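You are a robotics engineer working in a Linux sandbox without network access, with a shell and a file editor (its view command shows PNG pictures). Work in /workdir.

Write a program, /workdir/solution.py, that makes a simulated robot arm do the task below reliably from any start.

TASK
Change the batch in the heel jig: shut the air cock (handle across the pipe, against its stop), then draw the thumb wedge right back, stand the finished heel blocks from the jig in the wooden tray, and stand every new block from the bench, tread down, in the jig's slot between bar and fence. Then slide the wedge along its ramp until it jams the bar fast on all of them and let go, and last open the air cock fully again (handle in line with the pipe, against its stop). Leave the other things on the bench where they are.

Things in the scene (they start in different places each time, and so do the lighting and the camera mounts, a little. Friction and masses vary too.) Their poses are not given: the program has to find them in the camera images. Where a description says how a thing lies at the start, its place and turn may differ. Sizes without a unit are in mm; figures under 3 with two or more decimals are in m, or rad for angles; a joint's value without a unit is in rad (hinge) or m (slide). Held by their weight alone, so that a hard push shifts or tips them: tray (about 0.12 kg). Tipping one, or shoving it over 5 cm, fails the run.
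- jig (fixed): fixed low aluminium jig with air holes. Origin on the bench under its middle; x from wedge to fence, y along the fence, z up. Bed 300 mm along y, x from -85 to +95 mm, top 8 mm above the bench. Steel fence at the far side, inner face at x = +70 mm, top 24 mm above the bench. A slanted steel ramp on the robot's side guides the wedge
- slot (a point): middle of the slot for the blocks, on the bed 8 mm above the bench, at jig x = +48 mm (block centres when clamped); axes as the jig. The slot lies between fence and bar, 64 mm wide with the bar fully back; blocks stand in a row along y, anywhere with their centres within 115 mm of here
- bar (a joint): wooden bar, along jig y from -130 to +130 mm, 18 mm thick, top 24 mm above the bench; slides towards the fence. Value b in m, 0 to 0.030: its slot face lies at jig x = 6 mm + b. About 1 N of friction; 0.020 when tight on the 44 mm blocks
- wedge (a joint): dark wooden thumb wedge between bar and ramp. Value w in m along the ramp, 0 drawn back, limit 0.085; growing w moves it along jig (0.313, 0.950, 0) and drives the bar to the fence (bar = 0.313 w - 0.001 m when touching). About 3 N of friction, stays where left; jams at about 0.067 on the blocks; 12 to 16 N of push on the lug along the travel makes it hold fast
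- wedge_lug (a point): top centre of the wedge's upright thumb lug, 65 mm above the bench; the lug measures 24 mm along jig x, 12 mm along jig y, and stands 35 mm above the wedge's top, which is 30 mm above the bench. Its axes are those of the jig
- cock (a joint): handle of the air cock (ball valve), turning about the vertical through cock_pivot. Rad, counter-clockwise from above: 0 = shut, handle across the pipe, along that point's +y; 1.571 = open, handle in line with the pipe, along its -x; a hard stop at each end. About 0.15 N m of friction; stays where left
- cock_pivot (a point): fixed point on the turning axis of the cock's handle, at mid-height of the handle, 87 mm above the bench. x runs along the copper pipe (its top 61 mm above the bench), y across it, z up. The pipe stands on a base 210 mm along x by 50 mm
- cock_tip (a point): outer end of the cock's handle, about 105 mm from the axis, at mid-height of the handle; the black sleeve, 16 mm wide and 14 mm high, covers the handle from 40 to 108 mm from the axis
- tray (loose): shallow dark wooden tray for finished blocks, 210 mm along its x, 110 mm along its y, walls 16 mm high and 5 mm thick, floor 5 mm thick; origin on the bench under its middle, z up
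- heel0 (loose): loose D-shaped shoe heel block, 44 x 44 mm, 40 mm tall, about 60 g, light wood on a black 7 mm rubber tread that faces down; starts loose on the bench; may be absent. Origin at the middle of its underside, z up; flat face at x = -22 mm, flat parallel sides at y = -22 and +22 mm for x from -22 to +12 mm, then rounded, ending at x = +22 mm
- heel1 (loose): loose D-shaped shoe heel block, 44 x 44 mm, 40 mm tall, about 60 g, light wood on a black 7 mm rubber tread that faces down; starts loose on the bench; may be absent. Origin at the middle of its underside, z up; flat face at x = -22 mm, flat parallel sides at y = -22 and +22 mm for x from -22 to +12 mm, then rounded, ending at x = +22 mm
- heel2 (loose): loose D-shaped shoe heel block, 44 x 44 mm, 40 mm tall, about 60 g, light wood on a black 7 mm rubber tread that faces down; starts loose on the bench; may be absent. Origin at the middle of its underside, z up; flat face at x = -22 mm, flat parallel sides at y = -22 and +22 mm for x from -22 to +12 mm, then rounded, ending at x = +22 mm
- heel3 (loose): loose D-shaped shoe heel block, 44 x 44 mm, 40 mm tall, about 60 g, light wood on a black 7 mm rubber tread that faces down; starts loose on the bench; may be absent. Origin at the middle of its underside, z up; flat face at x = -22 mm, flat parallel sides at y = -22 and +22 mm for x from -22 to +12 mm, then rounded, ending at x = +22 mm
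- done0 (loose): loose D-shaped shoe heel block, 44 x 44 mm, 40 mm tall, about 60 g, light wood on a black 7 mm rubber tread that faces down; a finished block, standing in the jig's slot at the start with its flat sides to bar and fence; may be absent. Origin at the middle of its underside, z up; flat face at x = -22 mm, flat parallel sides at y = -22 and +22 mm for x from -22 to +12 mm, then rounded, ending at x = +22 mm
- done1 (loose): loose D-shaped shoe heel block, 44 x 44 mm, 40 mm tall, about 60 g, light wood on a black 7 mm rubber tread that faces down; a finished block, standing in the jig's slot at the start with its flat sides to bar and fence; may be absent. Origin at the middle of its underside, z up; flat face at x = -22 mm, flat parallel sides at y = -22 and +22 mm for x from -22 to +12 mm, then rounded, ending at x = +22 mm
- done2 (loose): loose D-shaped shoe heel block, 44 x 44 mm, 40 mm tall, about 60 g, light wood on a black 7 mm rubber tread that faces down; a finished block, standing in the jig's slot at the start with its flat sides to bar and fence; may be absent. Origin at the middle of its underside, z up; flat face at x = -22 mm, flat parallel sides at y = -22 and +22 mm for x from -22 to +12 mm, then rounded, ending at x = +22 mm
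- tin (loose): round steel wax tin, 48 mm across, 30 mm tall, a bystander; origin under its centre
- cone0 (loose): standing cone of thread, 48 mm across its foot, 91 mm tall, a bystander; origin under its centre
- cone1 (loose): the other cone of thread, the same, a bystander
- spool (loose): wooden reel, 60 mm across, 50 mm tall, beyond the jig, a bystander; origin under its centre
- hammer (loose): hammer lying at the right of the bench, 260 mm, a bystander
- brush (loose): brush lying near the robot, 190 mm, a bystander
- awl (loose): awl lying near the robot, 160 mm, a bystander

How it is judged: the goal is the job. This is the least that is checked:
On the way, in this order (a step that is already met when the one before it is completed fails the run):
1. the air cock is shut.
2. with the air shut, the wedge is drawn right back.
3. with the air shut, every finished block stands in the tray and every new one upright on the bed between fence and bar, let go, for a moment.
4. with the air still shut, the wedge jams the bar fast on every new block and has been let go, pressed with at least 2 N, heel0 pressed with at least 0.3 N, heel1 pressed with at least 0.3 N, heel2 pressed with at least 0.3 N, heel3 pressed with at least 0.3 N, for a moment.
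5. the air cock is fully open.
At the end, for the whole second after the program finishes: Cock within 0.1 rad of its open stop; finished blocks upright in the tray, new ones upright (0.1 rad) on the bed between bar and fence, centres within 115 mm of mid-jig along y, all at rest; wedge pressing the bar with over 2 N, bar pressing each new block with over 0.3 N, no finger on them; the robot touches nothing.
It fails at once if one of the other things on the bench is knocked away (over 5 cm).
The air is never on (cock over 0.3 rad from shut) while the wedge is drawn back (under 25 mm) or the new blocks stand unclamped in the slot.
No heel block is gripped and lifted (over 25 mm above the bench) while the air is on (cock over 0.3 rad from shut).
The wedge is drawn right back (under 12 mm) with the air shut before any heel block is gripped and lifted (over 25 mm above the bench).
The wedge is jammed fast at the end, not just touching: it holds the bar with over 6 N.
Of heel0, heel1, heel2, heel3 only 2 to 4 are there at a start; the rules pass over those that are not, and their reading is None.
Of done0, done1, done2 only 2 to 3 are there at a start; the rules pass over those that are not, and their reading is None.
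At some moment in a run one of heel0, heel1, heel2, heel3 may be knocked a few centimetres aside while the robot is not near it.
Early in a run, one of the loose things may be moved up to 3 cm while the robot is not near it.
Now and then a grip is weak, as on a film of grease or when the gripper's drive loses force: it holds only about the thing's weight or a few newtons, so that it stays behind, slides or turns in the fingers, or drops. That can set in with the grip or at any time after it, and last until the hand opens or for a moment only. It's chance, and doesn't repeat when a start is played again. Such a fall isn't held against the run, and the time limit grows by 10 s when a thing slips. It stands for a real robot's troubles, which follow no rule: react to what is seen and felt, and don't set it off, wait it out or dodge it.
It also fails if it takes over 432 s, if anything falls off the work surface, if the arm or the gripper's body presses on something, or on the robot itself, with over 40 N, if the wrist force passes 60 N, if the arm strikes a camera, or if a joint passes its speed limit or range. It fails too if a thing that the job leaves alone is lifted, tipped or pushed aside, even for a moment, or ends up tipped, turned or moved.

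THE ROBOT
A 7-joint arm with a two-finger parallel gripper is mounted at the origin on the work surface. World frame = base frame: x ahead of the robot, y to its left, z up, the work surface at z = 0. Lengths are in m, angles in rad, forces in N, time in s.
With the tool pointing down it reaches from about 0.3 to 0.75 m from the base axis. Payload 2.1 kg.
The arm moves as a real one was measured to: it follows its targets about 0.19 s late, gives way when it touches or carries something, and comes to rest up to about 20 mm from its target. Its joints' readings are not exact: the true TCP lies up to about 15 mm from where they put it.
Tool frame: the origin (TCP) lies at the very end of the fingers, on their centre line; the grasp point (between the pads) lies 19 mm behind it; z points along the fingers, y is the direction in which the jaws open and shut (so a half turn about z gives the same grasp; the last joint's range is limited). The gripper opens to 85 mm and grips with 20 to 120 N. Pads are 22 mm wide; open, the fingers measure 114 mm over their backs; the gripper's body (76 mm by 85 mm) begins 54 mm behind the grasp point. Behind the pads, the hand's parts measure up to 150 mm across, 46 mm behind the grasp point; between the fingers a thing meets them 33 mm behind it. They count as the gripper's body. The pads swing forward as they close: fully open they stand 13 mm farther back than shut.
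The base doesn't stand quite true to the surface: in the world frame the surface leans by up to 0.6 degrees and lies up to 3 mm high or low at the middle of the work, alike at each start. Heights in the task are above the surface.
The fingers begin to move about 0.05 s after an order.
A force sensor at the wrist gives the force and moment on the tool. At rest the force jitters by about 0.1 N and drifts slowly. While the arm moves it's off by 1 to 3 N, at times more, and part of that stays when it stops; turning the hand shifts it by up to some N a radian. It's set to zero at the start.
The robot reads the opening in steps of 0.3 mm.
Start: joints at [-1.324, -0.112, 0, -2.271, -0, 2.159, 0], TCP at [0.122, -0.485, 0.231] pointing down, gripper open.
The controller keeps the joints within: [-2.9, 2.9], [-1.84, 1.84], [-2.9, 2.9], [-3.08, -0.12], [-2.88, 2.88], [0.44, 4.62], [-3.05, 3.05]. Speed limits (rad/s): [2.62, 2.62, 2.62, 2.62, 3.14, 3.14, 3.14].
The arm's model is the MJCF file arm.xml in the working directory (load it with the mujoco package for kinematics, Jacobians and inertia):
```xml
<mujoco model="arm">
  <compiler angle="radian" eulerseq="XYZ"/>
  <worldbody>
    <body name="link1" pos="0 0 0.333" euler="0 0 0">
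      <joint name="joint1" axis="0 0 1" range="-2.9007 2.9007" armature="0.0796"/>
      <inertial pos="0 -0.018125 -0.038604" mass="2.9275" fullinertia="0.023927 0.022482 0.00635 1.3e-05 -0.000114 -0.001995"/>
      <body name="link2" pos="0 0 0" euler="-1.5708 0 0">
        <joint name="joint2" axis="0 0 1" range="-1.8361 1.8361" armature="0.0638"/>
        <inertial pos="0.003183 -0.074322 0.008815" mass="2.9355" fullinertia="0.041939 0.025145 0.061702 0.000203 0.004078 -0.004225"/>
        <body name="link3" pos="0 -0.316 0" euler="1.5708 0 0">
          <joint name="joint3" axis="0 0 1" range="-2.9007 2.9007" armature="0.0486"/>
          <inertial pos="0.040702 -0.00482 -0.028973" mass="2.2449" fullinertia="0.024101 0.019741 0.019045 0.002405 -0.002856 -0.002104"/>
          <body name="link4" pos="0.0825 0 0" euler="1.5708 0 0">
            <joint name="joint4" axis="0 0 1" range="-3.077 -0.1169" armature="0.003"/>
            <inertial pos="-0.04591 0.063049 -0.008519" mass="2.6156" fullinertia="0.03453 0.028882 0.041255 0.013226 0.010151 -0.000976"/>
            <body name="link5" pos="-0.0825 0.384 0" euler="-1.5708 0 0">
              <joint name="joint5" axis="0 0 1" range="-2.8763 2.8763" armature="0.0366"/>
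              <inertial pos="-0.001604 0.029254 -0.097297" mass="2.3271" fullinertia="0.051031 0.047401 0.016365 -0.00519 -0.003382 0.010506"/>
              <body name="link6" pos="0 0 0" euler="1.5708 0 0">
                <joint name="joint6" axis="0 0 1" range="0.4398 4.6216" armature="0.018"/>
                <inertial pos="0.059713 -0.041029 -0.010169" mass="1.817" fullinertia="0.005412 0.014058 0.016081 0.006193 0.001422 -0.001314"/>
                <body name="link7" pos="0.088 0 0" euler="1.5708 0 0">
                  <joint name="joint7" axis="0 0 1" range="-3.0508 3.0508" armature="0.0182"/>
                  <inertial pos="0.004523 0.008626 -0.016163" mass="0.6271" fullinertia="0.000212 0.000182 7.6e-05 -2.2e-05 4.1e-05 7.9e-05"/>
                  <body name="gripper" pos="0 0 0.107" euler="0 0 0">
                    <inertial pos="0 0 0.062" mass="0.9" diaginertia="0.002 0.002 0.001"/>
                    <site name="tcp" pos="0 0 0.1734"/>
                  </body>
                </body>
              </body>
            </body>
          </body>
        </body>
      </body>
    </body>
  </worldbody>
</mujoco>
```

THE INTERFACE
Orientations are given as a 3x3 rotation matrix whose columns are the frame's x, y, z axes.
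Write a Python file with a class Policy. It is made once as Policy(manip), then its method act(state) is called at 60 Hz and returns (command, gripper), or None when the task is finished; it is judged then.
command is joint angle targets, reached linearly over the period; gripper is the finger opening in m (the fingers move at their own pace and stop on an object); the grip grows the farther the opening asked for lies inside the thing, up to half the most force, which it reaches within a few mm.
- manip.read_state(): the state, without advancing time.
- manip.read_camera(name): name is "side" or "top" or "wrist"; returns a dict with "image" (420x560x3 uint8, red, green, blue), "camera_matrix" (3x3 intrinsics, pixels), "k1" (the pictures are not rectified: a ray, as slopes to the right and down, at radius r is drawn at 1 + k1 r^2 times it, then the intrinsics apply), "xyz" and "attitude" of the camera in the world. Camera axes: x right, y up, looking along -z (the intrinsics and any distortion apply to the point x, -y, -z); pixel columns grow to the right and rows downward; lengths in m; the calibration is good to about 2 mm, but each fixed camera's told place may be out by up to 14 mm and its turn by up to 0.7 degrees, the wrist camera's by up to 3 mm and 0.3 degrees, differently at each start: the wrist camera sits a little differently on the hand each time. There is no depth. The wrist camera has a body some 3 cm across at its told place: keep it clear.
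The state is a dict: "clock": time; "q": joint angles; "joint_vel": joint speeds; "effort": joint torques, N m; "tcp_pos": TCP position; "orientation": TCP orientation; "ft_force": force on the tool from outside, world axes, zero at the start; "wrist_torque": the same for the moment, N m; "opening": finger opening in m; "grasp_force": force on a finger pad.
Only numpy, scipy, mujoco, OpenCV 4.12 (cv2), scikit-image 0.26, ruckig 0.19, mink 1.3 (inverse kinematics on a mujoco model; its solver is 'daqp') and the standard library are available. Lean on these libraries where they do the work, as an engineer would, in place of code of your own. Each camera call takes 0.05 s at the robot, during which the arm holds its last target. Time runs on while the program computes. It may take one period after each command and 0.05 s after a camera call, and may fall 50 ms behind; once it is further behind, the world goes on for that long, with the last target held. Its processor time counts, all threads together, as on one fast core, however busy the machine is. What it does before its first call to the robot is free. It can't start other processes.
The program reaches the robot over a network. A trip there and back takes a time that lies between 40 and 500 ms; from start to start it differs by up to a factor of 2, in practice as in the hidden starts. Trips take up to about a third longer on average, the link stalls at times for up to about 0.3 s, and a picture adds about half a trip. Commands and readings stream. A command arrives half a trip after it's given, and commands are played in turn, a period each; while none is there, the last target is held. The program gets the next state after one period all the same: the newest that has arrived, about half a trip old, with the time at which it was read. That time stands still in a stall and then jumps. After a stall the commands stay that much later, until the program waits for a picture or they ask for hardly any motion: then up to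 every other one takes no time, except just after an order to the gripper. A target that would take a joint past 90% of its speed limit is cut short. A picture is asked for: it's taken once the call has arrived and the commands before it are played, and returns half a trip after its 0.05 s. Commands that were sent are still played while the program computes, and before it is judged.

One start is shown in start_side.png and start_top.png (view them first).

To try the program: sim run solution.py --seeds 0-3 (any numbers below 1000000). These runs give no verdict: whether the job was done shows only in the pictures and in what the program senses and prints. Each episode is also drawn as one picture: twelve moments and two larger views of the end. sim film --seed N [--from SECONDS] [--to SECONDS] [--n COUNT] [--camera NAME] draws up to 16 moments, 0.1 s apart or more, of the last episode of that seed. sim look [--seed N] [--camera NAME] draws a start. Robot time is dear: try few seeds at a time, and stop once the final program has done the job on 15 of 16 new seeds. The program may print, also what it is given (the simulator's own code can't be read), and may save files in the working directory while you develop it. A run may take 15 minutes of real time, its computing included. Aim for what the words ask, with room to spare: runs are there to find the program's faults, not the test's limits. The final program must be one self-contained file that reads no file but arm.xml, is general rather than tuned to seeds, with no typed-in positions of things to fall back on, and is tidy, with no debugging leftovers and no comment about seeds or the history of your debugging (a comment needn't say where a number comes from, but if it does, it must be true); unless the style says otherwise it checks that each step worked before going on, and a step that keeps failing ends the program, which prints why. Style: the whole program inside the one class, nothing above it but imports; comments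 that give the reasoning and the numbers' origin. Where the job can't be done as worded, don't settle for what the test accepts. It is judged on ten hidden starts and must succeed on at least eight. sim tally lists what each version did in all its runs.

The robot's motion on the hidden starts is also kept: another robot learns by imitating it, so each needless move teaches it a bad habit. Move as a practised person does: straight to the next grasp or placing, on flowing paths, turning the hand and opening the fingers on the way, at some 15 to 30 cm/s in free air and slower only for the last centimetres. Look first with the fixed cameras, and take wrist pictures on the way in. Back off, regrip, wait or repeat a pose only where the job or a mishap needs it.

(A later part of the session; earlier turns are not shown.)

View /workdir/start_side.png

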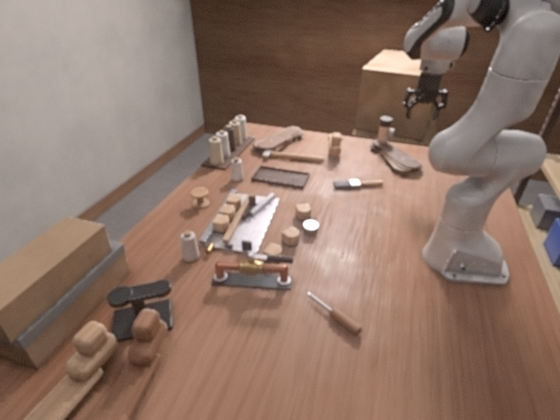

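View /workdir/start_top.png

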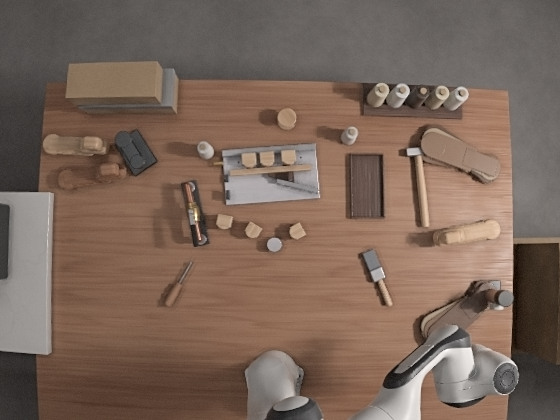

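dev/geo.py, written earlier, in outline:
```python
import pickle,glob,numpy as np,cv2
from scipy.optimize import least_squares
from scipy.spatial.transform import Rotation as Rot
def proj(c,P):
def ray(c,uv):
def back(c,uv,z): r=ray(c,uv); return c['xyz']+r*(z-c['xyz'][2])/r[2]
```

```bash
cd /workdir; for s in $(seq 0 19); do sim look --seed $s --camera wrist >/dev/null; done; cat > dev/head.py <<'EOF'
from collections import deque
from itertools import product
from types import SimpleNamespace

import cv2
import mink
import mujoco
import numpy as np
from scipy.spatial import ConvexHull
from scipy.spatial.transform import Rotation


class Policy:
EOF
cat > dev/p_geo.py <<'EOF'
    # ------------------------------------------------------------------ geometry

    @staticmethod
    def frame(x=0.0, y=0.0, z=0.0, yaw=0.0, pitch=0.0, roll=0.0):
        pose = np.eye(4)
        pose[:3, :3] = Rotation.from_euler("ZYX", [yaw, pitch, roll]).as_matrix()
        pose[:3, 3] = x, y, z
        return pose

    @staticmethod
    def apply(pose, points):
        return np.asarray(points) @ pose[:3, :3].T + pose[:3, 3]

    @staticmethod
    def heading(pose):
        return np.arctan2(pose[1, 0], pose[0, 0])

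    @staticmethod
    def wrap(angle, period=2 * np.pi):
        return (angle + period / 2) % period - period / 2

    @staticmethod
    def solid(corners_mm, spacing=0.005):
        """A convex body: its corners, its face planes, and points spread along its edges."""
        corners = np.asarray(corners_mm, float) / 1000
        hull = ConvexHull(corners)
        rows = []
        for face, others in enumerate(hull.neighbors):
            for k, other in enumerate(others):
                n1, n2 = hull.equations[[face, other], :3]
                if face < other and n1 @ n2 < 0.9999:
                    a, b = corners[np.delete(hull.simplices[face], k)]
                    length = np.linalg.norm(b - a)
                    count = max(1, round(length / spacing))
                    rows += [np.r_[a + (b - a) * (i + 0.5) / count, (b - a) / length, n1, n2]
                             for i in range(count)]
        edges = np.reshape(rows, (-1, 4, 3))
        return SimpleNamespace(corners=corners, planes=np.unique(hull.equations.round(6), axis=0),
                               points=edges[:, 0], along=edges[:, 1], normals=edges[:, 2:])

    def box(self, x, y, z):
        return self.solid(list(product(x, y, z)))

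    def prism(self, outline, z):
        return self.solid([(x, y, h) for x, y in outline for h in z])

    @staticmethod
    def circle(radius, count=16):
        angle = np.arange(count) * 2 * np.pi / count
        return radius * np.c_[np.cos(angle), np.sin(angle)]

    def build_shapes(self):
        """Sizes in mm, from the task where it gives them, otherwise measured in wrist pictures."""
        box, prism, circle = self.box, self.prism, self.circle
        self.bed = box((-85, 95), (-150, 150), (0, 8))
        self.jig_fixtures = [
            self.bed,
            box((70, 90), (-150, 150), (8, 24)),                                       # fence
            prism([(-16, -17), (-27, -13), (-70, -144), (-59, -148)], (8, 24)),        # ramp
            box((-72, -42), (137, 149), (8, 30)), box((-15, 9), (137, 149), (8, 24))]  # end stops
        self.bar = box((-12, 6), (-130, 130), (8, 24))
        self.wedge = prism([(-13, -66), (-25, -66), (-51, -144), (-13, -144)], (8, 30))
        self.lug = box(self.LUG[0] * 1000 + np.array([-12, 12]),
                       self.LUG[1] * 1000 + np.array([-6, 6]), (30, 65))

        def tube(radius, half):
            return self.solid([(x, y, 50 + z) for y, z in circle(radius) for x in (-half, half)])
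        self.pipe = tube(11, 90)
        self.cock_fixtures = [box((-105, 105), (-25, 25), (0, 8)), self.pipe, tube(17, 33)]
        self.handle = [box((-8, 8), (40, 108), (80, 94)), box((-7, 7), (0, 40), (85, 89)),
                       prism(circle(8, 12), (80, 94))]

        self.tray_outline = box((-105, 105), (-55, 55), (0, 16))
        self.tray_parts = [box((-105, 105), (-55, 55), (0, 5))]
        for s in (-1, 1):
            self.tray_parts += [box((-105, 105), (50 * s, 55 * s), (5, 16)),
                                box((100 * s, 105 * s), (-50, 50), (5, 16))]

        # The block's frame is put at its centre, so that it turns about that when it tumbles.
        square = [(-22, -22), (-22, 22), (12, 22), (12, -22)]
        nose = [(22 * np.cos(a), 22 * np.sin(a)) for a in np.linspace(-1, 1, 9)]
        self.wood = prism(square + nose, (-13, 20))
        self.tread = prism(square + nose, (-20, -13))
        self.disc = prism(circle(24), (0, 30))
        self.cone = self.solid([(*p, 0) for p in circle(24)] + [(*p, 91) for p in circle(14)])

    def jig_parts(self, joints):
        slide = self.frame(*self.TRAVEL * joints[1])
        return ([(part, np.eye(4)) for part in self.jig_fixtures]
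                + [(self.bar, self.frame(joints[0])), (self.wedge, slide), (self.lug, slide)])

    def cock_parts(self, joints):
        return ([(part, np.eye(4)) for part in self.cock_fixtures]
                + [(part, self.frame(yaw=joints[0])) for part in self.handle])

    @staticmethod
    def thing(pose, parts, joints=(), **more):
        """parts is a list of solids, or a function that places them for given joint values."""
        layout = parts if callable(parts) else lambda _: [(part, np.eye(4)) for part in parts]
        return SimpleNamespace(pose=pose, layout=layout, joints=np.array(joints, float), **more)

    @staticmethod
    def bodies(*things):
        return [(part, t.pose @ local) for t in things for part, local in t.layout(t.joints)]

EOF
cat > dev/p_vis.py <<'EOF'
    # ------------------------------------------------------------------ vision

    def develop(self, shot, correction, screens):
        """Turn a picture into a view: camera, colour maps, and the bodies that block the sight."""
        pose = np.eye(4)
        pose[:3, :3], pose[:3, 3] = shot["attitude"] * [1, -1, -1], shot["xyz"] + correction
        # Ratios of colours (differences of logarithms) don't change in shadow.
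        r, g, b = cv2.split(np.log(cv2.GaussianBlur(np.float32(shot["image"]), (0, 0), 0.7) + 12))
        warmth, yellow = r - b, 2 * g - r - b
        wooden = warmth[::4, ::4] > 0.25
        yellow -= np.median(yellow[::4, ::4][wooden])
        warmth /= np.median(warmth[::4, ::4][wooden])
        light = g - np.median(g[::4, ::4][wooden])
        grey = np.clip((0.6 - warmth) / 0.3, 0, 1)
        return SimpleNamespace(
            pose=pose, matrix=shot["camera_matrix"], k1=shot["k1"], screens=screens,
            colour=cv2.merge([light, warmth, 4 * yellow]), light=light, yellow=yellow, grey=grey,
            wood=np.clip(yellow / 0.06, 0, 1) * (1 - grey),
            black=np.clip((-0.5 - light) / 0.4, 0, 1))

    @staticmethod
    def project(view, points):
        local = (points - view.pose[:3, 3]) @ view.pose[:3, :3]
        slope = local[..., :2] / np.maximum(local[..., 2:], 0.01)
        # Far outside the picture the lens polynomial would fold points back into it.
        slope *= 1 + view.k1 * np.minimum((slope ** 2).sum(-1, keepdims=True), 1.6)
        return slope @ view.matrix[:2, :2].T + view.matrix[:2, 2]

    @staticmethod
    def sample(image, pixels):
        return cv2.remap(image, np.float32(pixels), None, cv2.INTER_LINEAR,
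                         borderMode=cv2.BORDER_REPLICATE)

    def in_sight(self, view, points, bodies):
        """Which points lie in the picture with none of the bodies in front of them."""
        pixels = self.project(view, points)
        clear = ((pixels > 2) & (pixels < np.array(view.light.shape[::-1]) - 3)).all(-1)
        for part, pose in view.screens + bodies:
            inverse = np.linalg.inv(pose)
            normal, offset = part.planes[:, :3], part.planes[:, 3] + 0.0004
            start = self.apply(inverse, view.pose[:3, 3]) @ normal.T + offset
            rise = self.apply(inverse, points) @ normal.T + offset - start
            crossing = -start / np.where(np.abs(rise) < 1e-9, 1e-9, rise)
            enter = np.where(rise < 0, crossing, 0).max(-1)
            leave = np.where(rise >= 0, crossing, 1).min(-1)
            clear &= enter >= np.minimum(leave, 1)
        return clear

    def plan_view(self, view, centre, half, step):
        """A square map of the level plane through centre, as the camera sees it."""
        count = round(half / step)
        axis = np.arange(-count, count + 1) * step
        points = np.stack(np.broadcast_arrays(axis[None], axis[:, None], 0.0), -1) + centre
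        pixels = self.project(view, points)
        eye = view.pose[:3, 3]

        def stencil(bodies, size=count):
            mask = np.zeros((2 * size + 1, 2 * size + 1), np.uint8)
            for part, pose in bodies:
                rays = self.apply(pose, part.corners) - eye
                hits = eye + rays * (centre[2] - eye[2]) / np.minimum(rays[:, 2:], -0.01)
                outline = np.int32(((hits - centre)[:, :2] / step + size) * 16)
                cv2.fillConvexPoly(mask, cv2.convexHull(outline), 1, shift=4)
            return np.float32(mask)

        inside = ((pixels > 0) & (pixels < np.array(view.light.shape[::-1]) - 1)).all(-1)
        return SimpleNamespace(points=points, stencil=stencil, step=step,
                               seen=np.float32(inside) * (1 - stencil(view.screens)),
                               of=lambda image: self.sample(image, pixels))

    @staticmethod
    def match(plan, layers):
        """Score for each place of the plan; layers are pairs of (evidence, template)."""
        pad = len(layers[0][1]) // 2
        return sum(cv2.matchTemplate(np.pad(evidence * plan.seen, pad), template, cv2.TM_CCORR)
                   for evidence, template in layers)

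    @staticmethod
    def with_rim(mask, width):
        """A template that scores the mean inside a shape less the mean in a rim round it."""
        rim = cv2.dilate(mask, cv2.getStructuringElement(cv2.MORPH_ELLIPSE, (2 * width + 1,) * 2)) - mask
        return mask / mask.sum() - rim / rim.sum()

    def visible_edges(self, view, thing, others):
        """Indices, part by part, of the edge points that the camera should see."""
        own = self.bodies(thing)
        chosen = []
        for part, pose in own:
            to_eye = self.apply(np.linalg.inv(pose), view.pose[:3, 3]) - part.points
            facing = np.einsum("nij,nj->ni", part.normals, to_eye) > 0
            sharp = (part.normals[:, 0] * part.normals[:, 1]).sum(-1) < 0.7
            chosen.append(np.flatnonzero((facing.sum(1) == 1) | (facing.all(1) & sharp)))
        points = np.vstack([self.apply(pose, part.points[i]) for (part, pose), i in zip(own, chosen)])
        return chosen, self.in_sight(view, points, own + others)

    def edge_offsets(self, view, pixels, normals, reach):
        """Distance along each normal to the likeliest colour edge, and that edge's strength."""
        steps = np.arange(-reach - 2, reach + 3)
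        line = pixels[:, None] + steps[:, None] * normals[:, None]
        sideways = normals[:, None, ::-1] * [1, -1]
        profile = sum(self.sample(view.colour, line + k * sideways) for k in (-1.5, 0, 1.5)) / 3
        slope = np.linalg.norm(profile[:, 2:] - profile[:, :-2], axis=-1)
        before, here, after = slope[:, :-2], slope[:, 1:-1], slope[:, 2:]
        strength = np.tanh(here / 0.25) * (here >= before) * (here > after)
        best = np.argmax(strength * np.exp(-0.5 * (steps[2:-2] / (0.7 * reach)) ** 2), axis=1)
        at = np.arange(len(pixels)), best
        fraction = 0.5 * (after - before)[at] / np.maximum((2 * here - before - after)[at], 1e-6)
        return best - reach + np.clip(fraction, -0.5, 0.5), strength[at]

    def fit(self, views, thing, doubt, others=(), reaches=(6, 4, 3, 2)):
        """Move a thing until its edges lie on those in the views; return the share that does.

        doubt holds the standard deviations of its present pose (shift, turn) and joint values.
        """
        pose, joints, doubt = thing.pose.copy(), thing.joints.copy(), np.array(doubt)
        x = np.zeros(len(doubt))

        def place(x):
            thing.pose = pose.copy()
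            thing.pose[:3, :3] = Rotation.from_rotvec(x[3:6] * doubt[3:6]).as_matrix() @ pose[:3, :3]
            thing.pose[:3, 3] += x[:3] * doubt[:3]
            thing.joints = joints + x[6:] * doubt[6:]
            return self.bodies(thing)

        def pixels_of(view, bodies, chosen, ahead=0.0):
            return self.project(view, np.vstack(
                [self.apply(at, part.points[i] + ahead * part.along[i])
                 for (part, at), i in zip(bodies, chosen)]))

        share = 0.0
        for reach in reaches:
            nudged = [place(x + 0.01 * unit) for unit in np.eye(len(x))]
            bodies = place(x)
            found = []
            for view in views:
                chosen, clear = self.visible_edges(view, thing, list(others))
                if clear.sum() < 10:
                    continue
                pixels = pixels_of(view, bodies, chosen)[clear]
                along = pixels_of(view, bodies, chosen, 0.001)[clear] - pixels
                normals = along[:, ::-1] * [1, -1] / (np.linalg.norm(along, axis=1, keepdims=True) + 1e-9)
                slopes = [((pixels_of(view, b, chosen)[clear] - pixels) * normals).sum(1) / 0.01
                          for b in nudged]
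                found.append(np.column_stack([*self.edge_offsets(view, pixels, normals, reach), *slopes]))
            if not found:
                return 0.0
            found = np.vstack(found)
            offset, strength, slopes = found[:, 0], found[:, 1], found[:, 2:]
            step = np.zeros(len(x))
            for scale in np.array([1, 0.5, 0.3, 0.3]) * reach:
                # Neighbouring points err alike, so each counts as a measurement good to 2 px only.
                weight = strength / (1 + ((offset - slopes @ step) / scale) ** 2) ** 2 / 2 ** 2
                step = np.linalg.solve(slopes.T * weight @ slopes + np.eye(len(x)),
                                       slopes.T @ (weight * offset) - x)
            x += step
            share = np.mean(strength * (np.abs(offset - slopes @ step) < 1.2))
        place(x)
        return share

EOF
cat > dev/off.py <<'EOF'
import sys; sys.path.insert(0,'dev')
import numpy as np,cv2
def overlay(P,view,img,things,scale=3):
    im=cv2.resize(img[...,::-1],None,fx=scale,fy=scale,interpolation=cv2.INTER_CUBIC)
    for t in things:
        ch,cl=P.visible_edges(view,t,P.bodies(*[o for o in things if o is not t]))
        pts=np.vstack([P.apply(T,p.points[i]) for (p,T),i in zip(P.bodies(t),ch)])[cl]
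        for u in P.project(view,pts): cv2.circle(im,tuple(np.int32(((u+.5)*scale-.5)*4)),5,(0,255,0),-1,cv2.LINE_AA,2)
    for p,T in view.screens:
        cv2.polylines(im,[cv2.convexHull(np.int32((P.project(view,P.apply(T,p.points))+.5)*scale))],True,(255,100,0),1)
    return im
EOF
cat > dev/t1.py <<'EOF'
import sys; sys.path.insert(0,'dev'); from geo import *; from off import overlay; import time
exec(open('dev/head.py').read()+"    LUG=np.array([-.029,-.127,.065]); TRAVEL=np.array([.313,.95,0])\n"+open('dev/p_geo.py').read()+open('dev/p_vis.py').read())
P=Policy(); P.build_shapes()
def scr(c):
    T=np.eye(4); st=c[2]; T[:3,:3]=st['orientation']; T[:3,3]=st['tcp_pos']
    return [(P.box((-12,12),(40*s,58*s),(-60,-11)),T) for s in (-1,1)]+[(P.box((-20,20),(30*s,80*s),(-110,-45)),T) for s in (-1,1)]+[(P.box((-38,38),(-43,43),(-130,-100)),T)]
out=[];O=[]
for k,i,p in [(0,6,(.6445,.0527,.004,-.175)),(1,6,(.6457,-.0069,.003,.17)),(1,7,(.641,-.0119,.003,.1825)),(0,7,(.647,.049,.003,-.165))]:
    c=D[k][i]; v=P.develop(c[1],0,scr(c))
    known=lambda j:[(P.bed,np.eye(4)),(P.bar,P.frame(j[0])),(P.jig_fixtures[1],np.eye(4))]
    t=P.thing(P.frame(*p),known,[.02]); t0=time.time()
    s=P.fit([v],t,[.01,.01,.005,.01,.01,.02,.0002],reaches=(10,8,6,4,3,2)); print(s,t.pose[:3,3],Rot.from_matrix(t.pose[:3,:3]).as_rotvec(),t.joints,time.time()-t0)
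    t.layout=P.jig_parts; t.joints=np.array([.02,.067])
    out.append(overlay(P,v,c[1]['image'],[t])[:900,(150 if i==6 else 780):][:,:900])
    cc=dict(c[1]); Ti=np.linalg.inv(t.pose); cc['xyz']=P.apply(Ti,cc['xyz']); cc['attitude']=Ti[:3,:3]@cc['attitude']
    O.append([ortho(cc,np.zeros(3),0,h,.11,.17,.0004) for h in (.024,.065)])
cv2.imwrite('m0.png',np.vstack([np.hstack(out[:2]),np.hstack(out[2:])]))
cv2.imwrite('m1.png',np.vstack([np.hstack(o) for o in O]))
EOF
python dev/t1.py
```

View /workdir/m0.png

View /workdir/m1.png

```text
0.6262673277997499 [0.6423 0.0525 0.0083] [-0.0018 -0.0049 -0.1696] [0.0199] 0.017725229263305664
0.6618556449593729 [ 0.6431 -0.008   0.0069] [-0.0047 -0.0119  0.1654] [0.0199] 0.017621755599975586
0.6171595493413427 [ 0.6382 -0.0124  0.0063] [ 0.0029 -0.0062  0.1669] [0.02] 0.016334056854248047
0.7238191156133488 [0.6424 0.0475 0.007 ] [-0.0022 -0.0134 -0.1665] [0.0199] 0.017812728881835938
```

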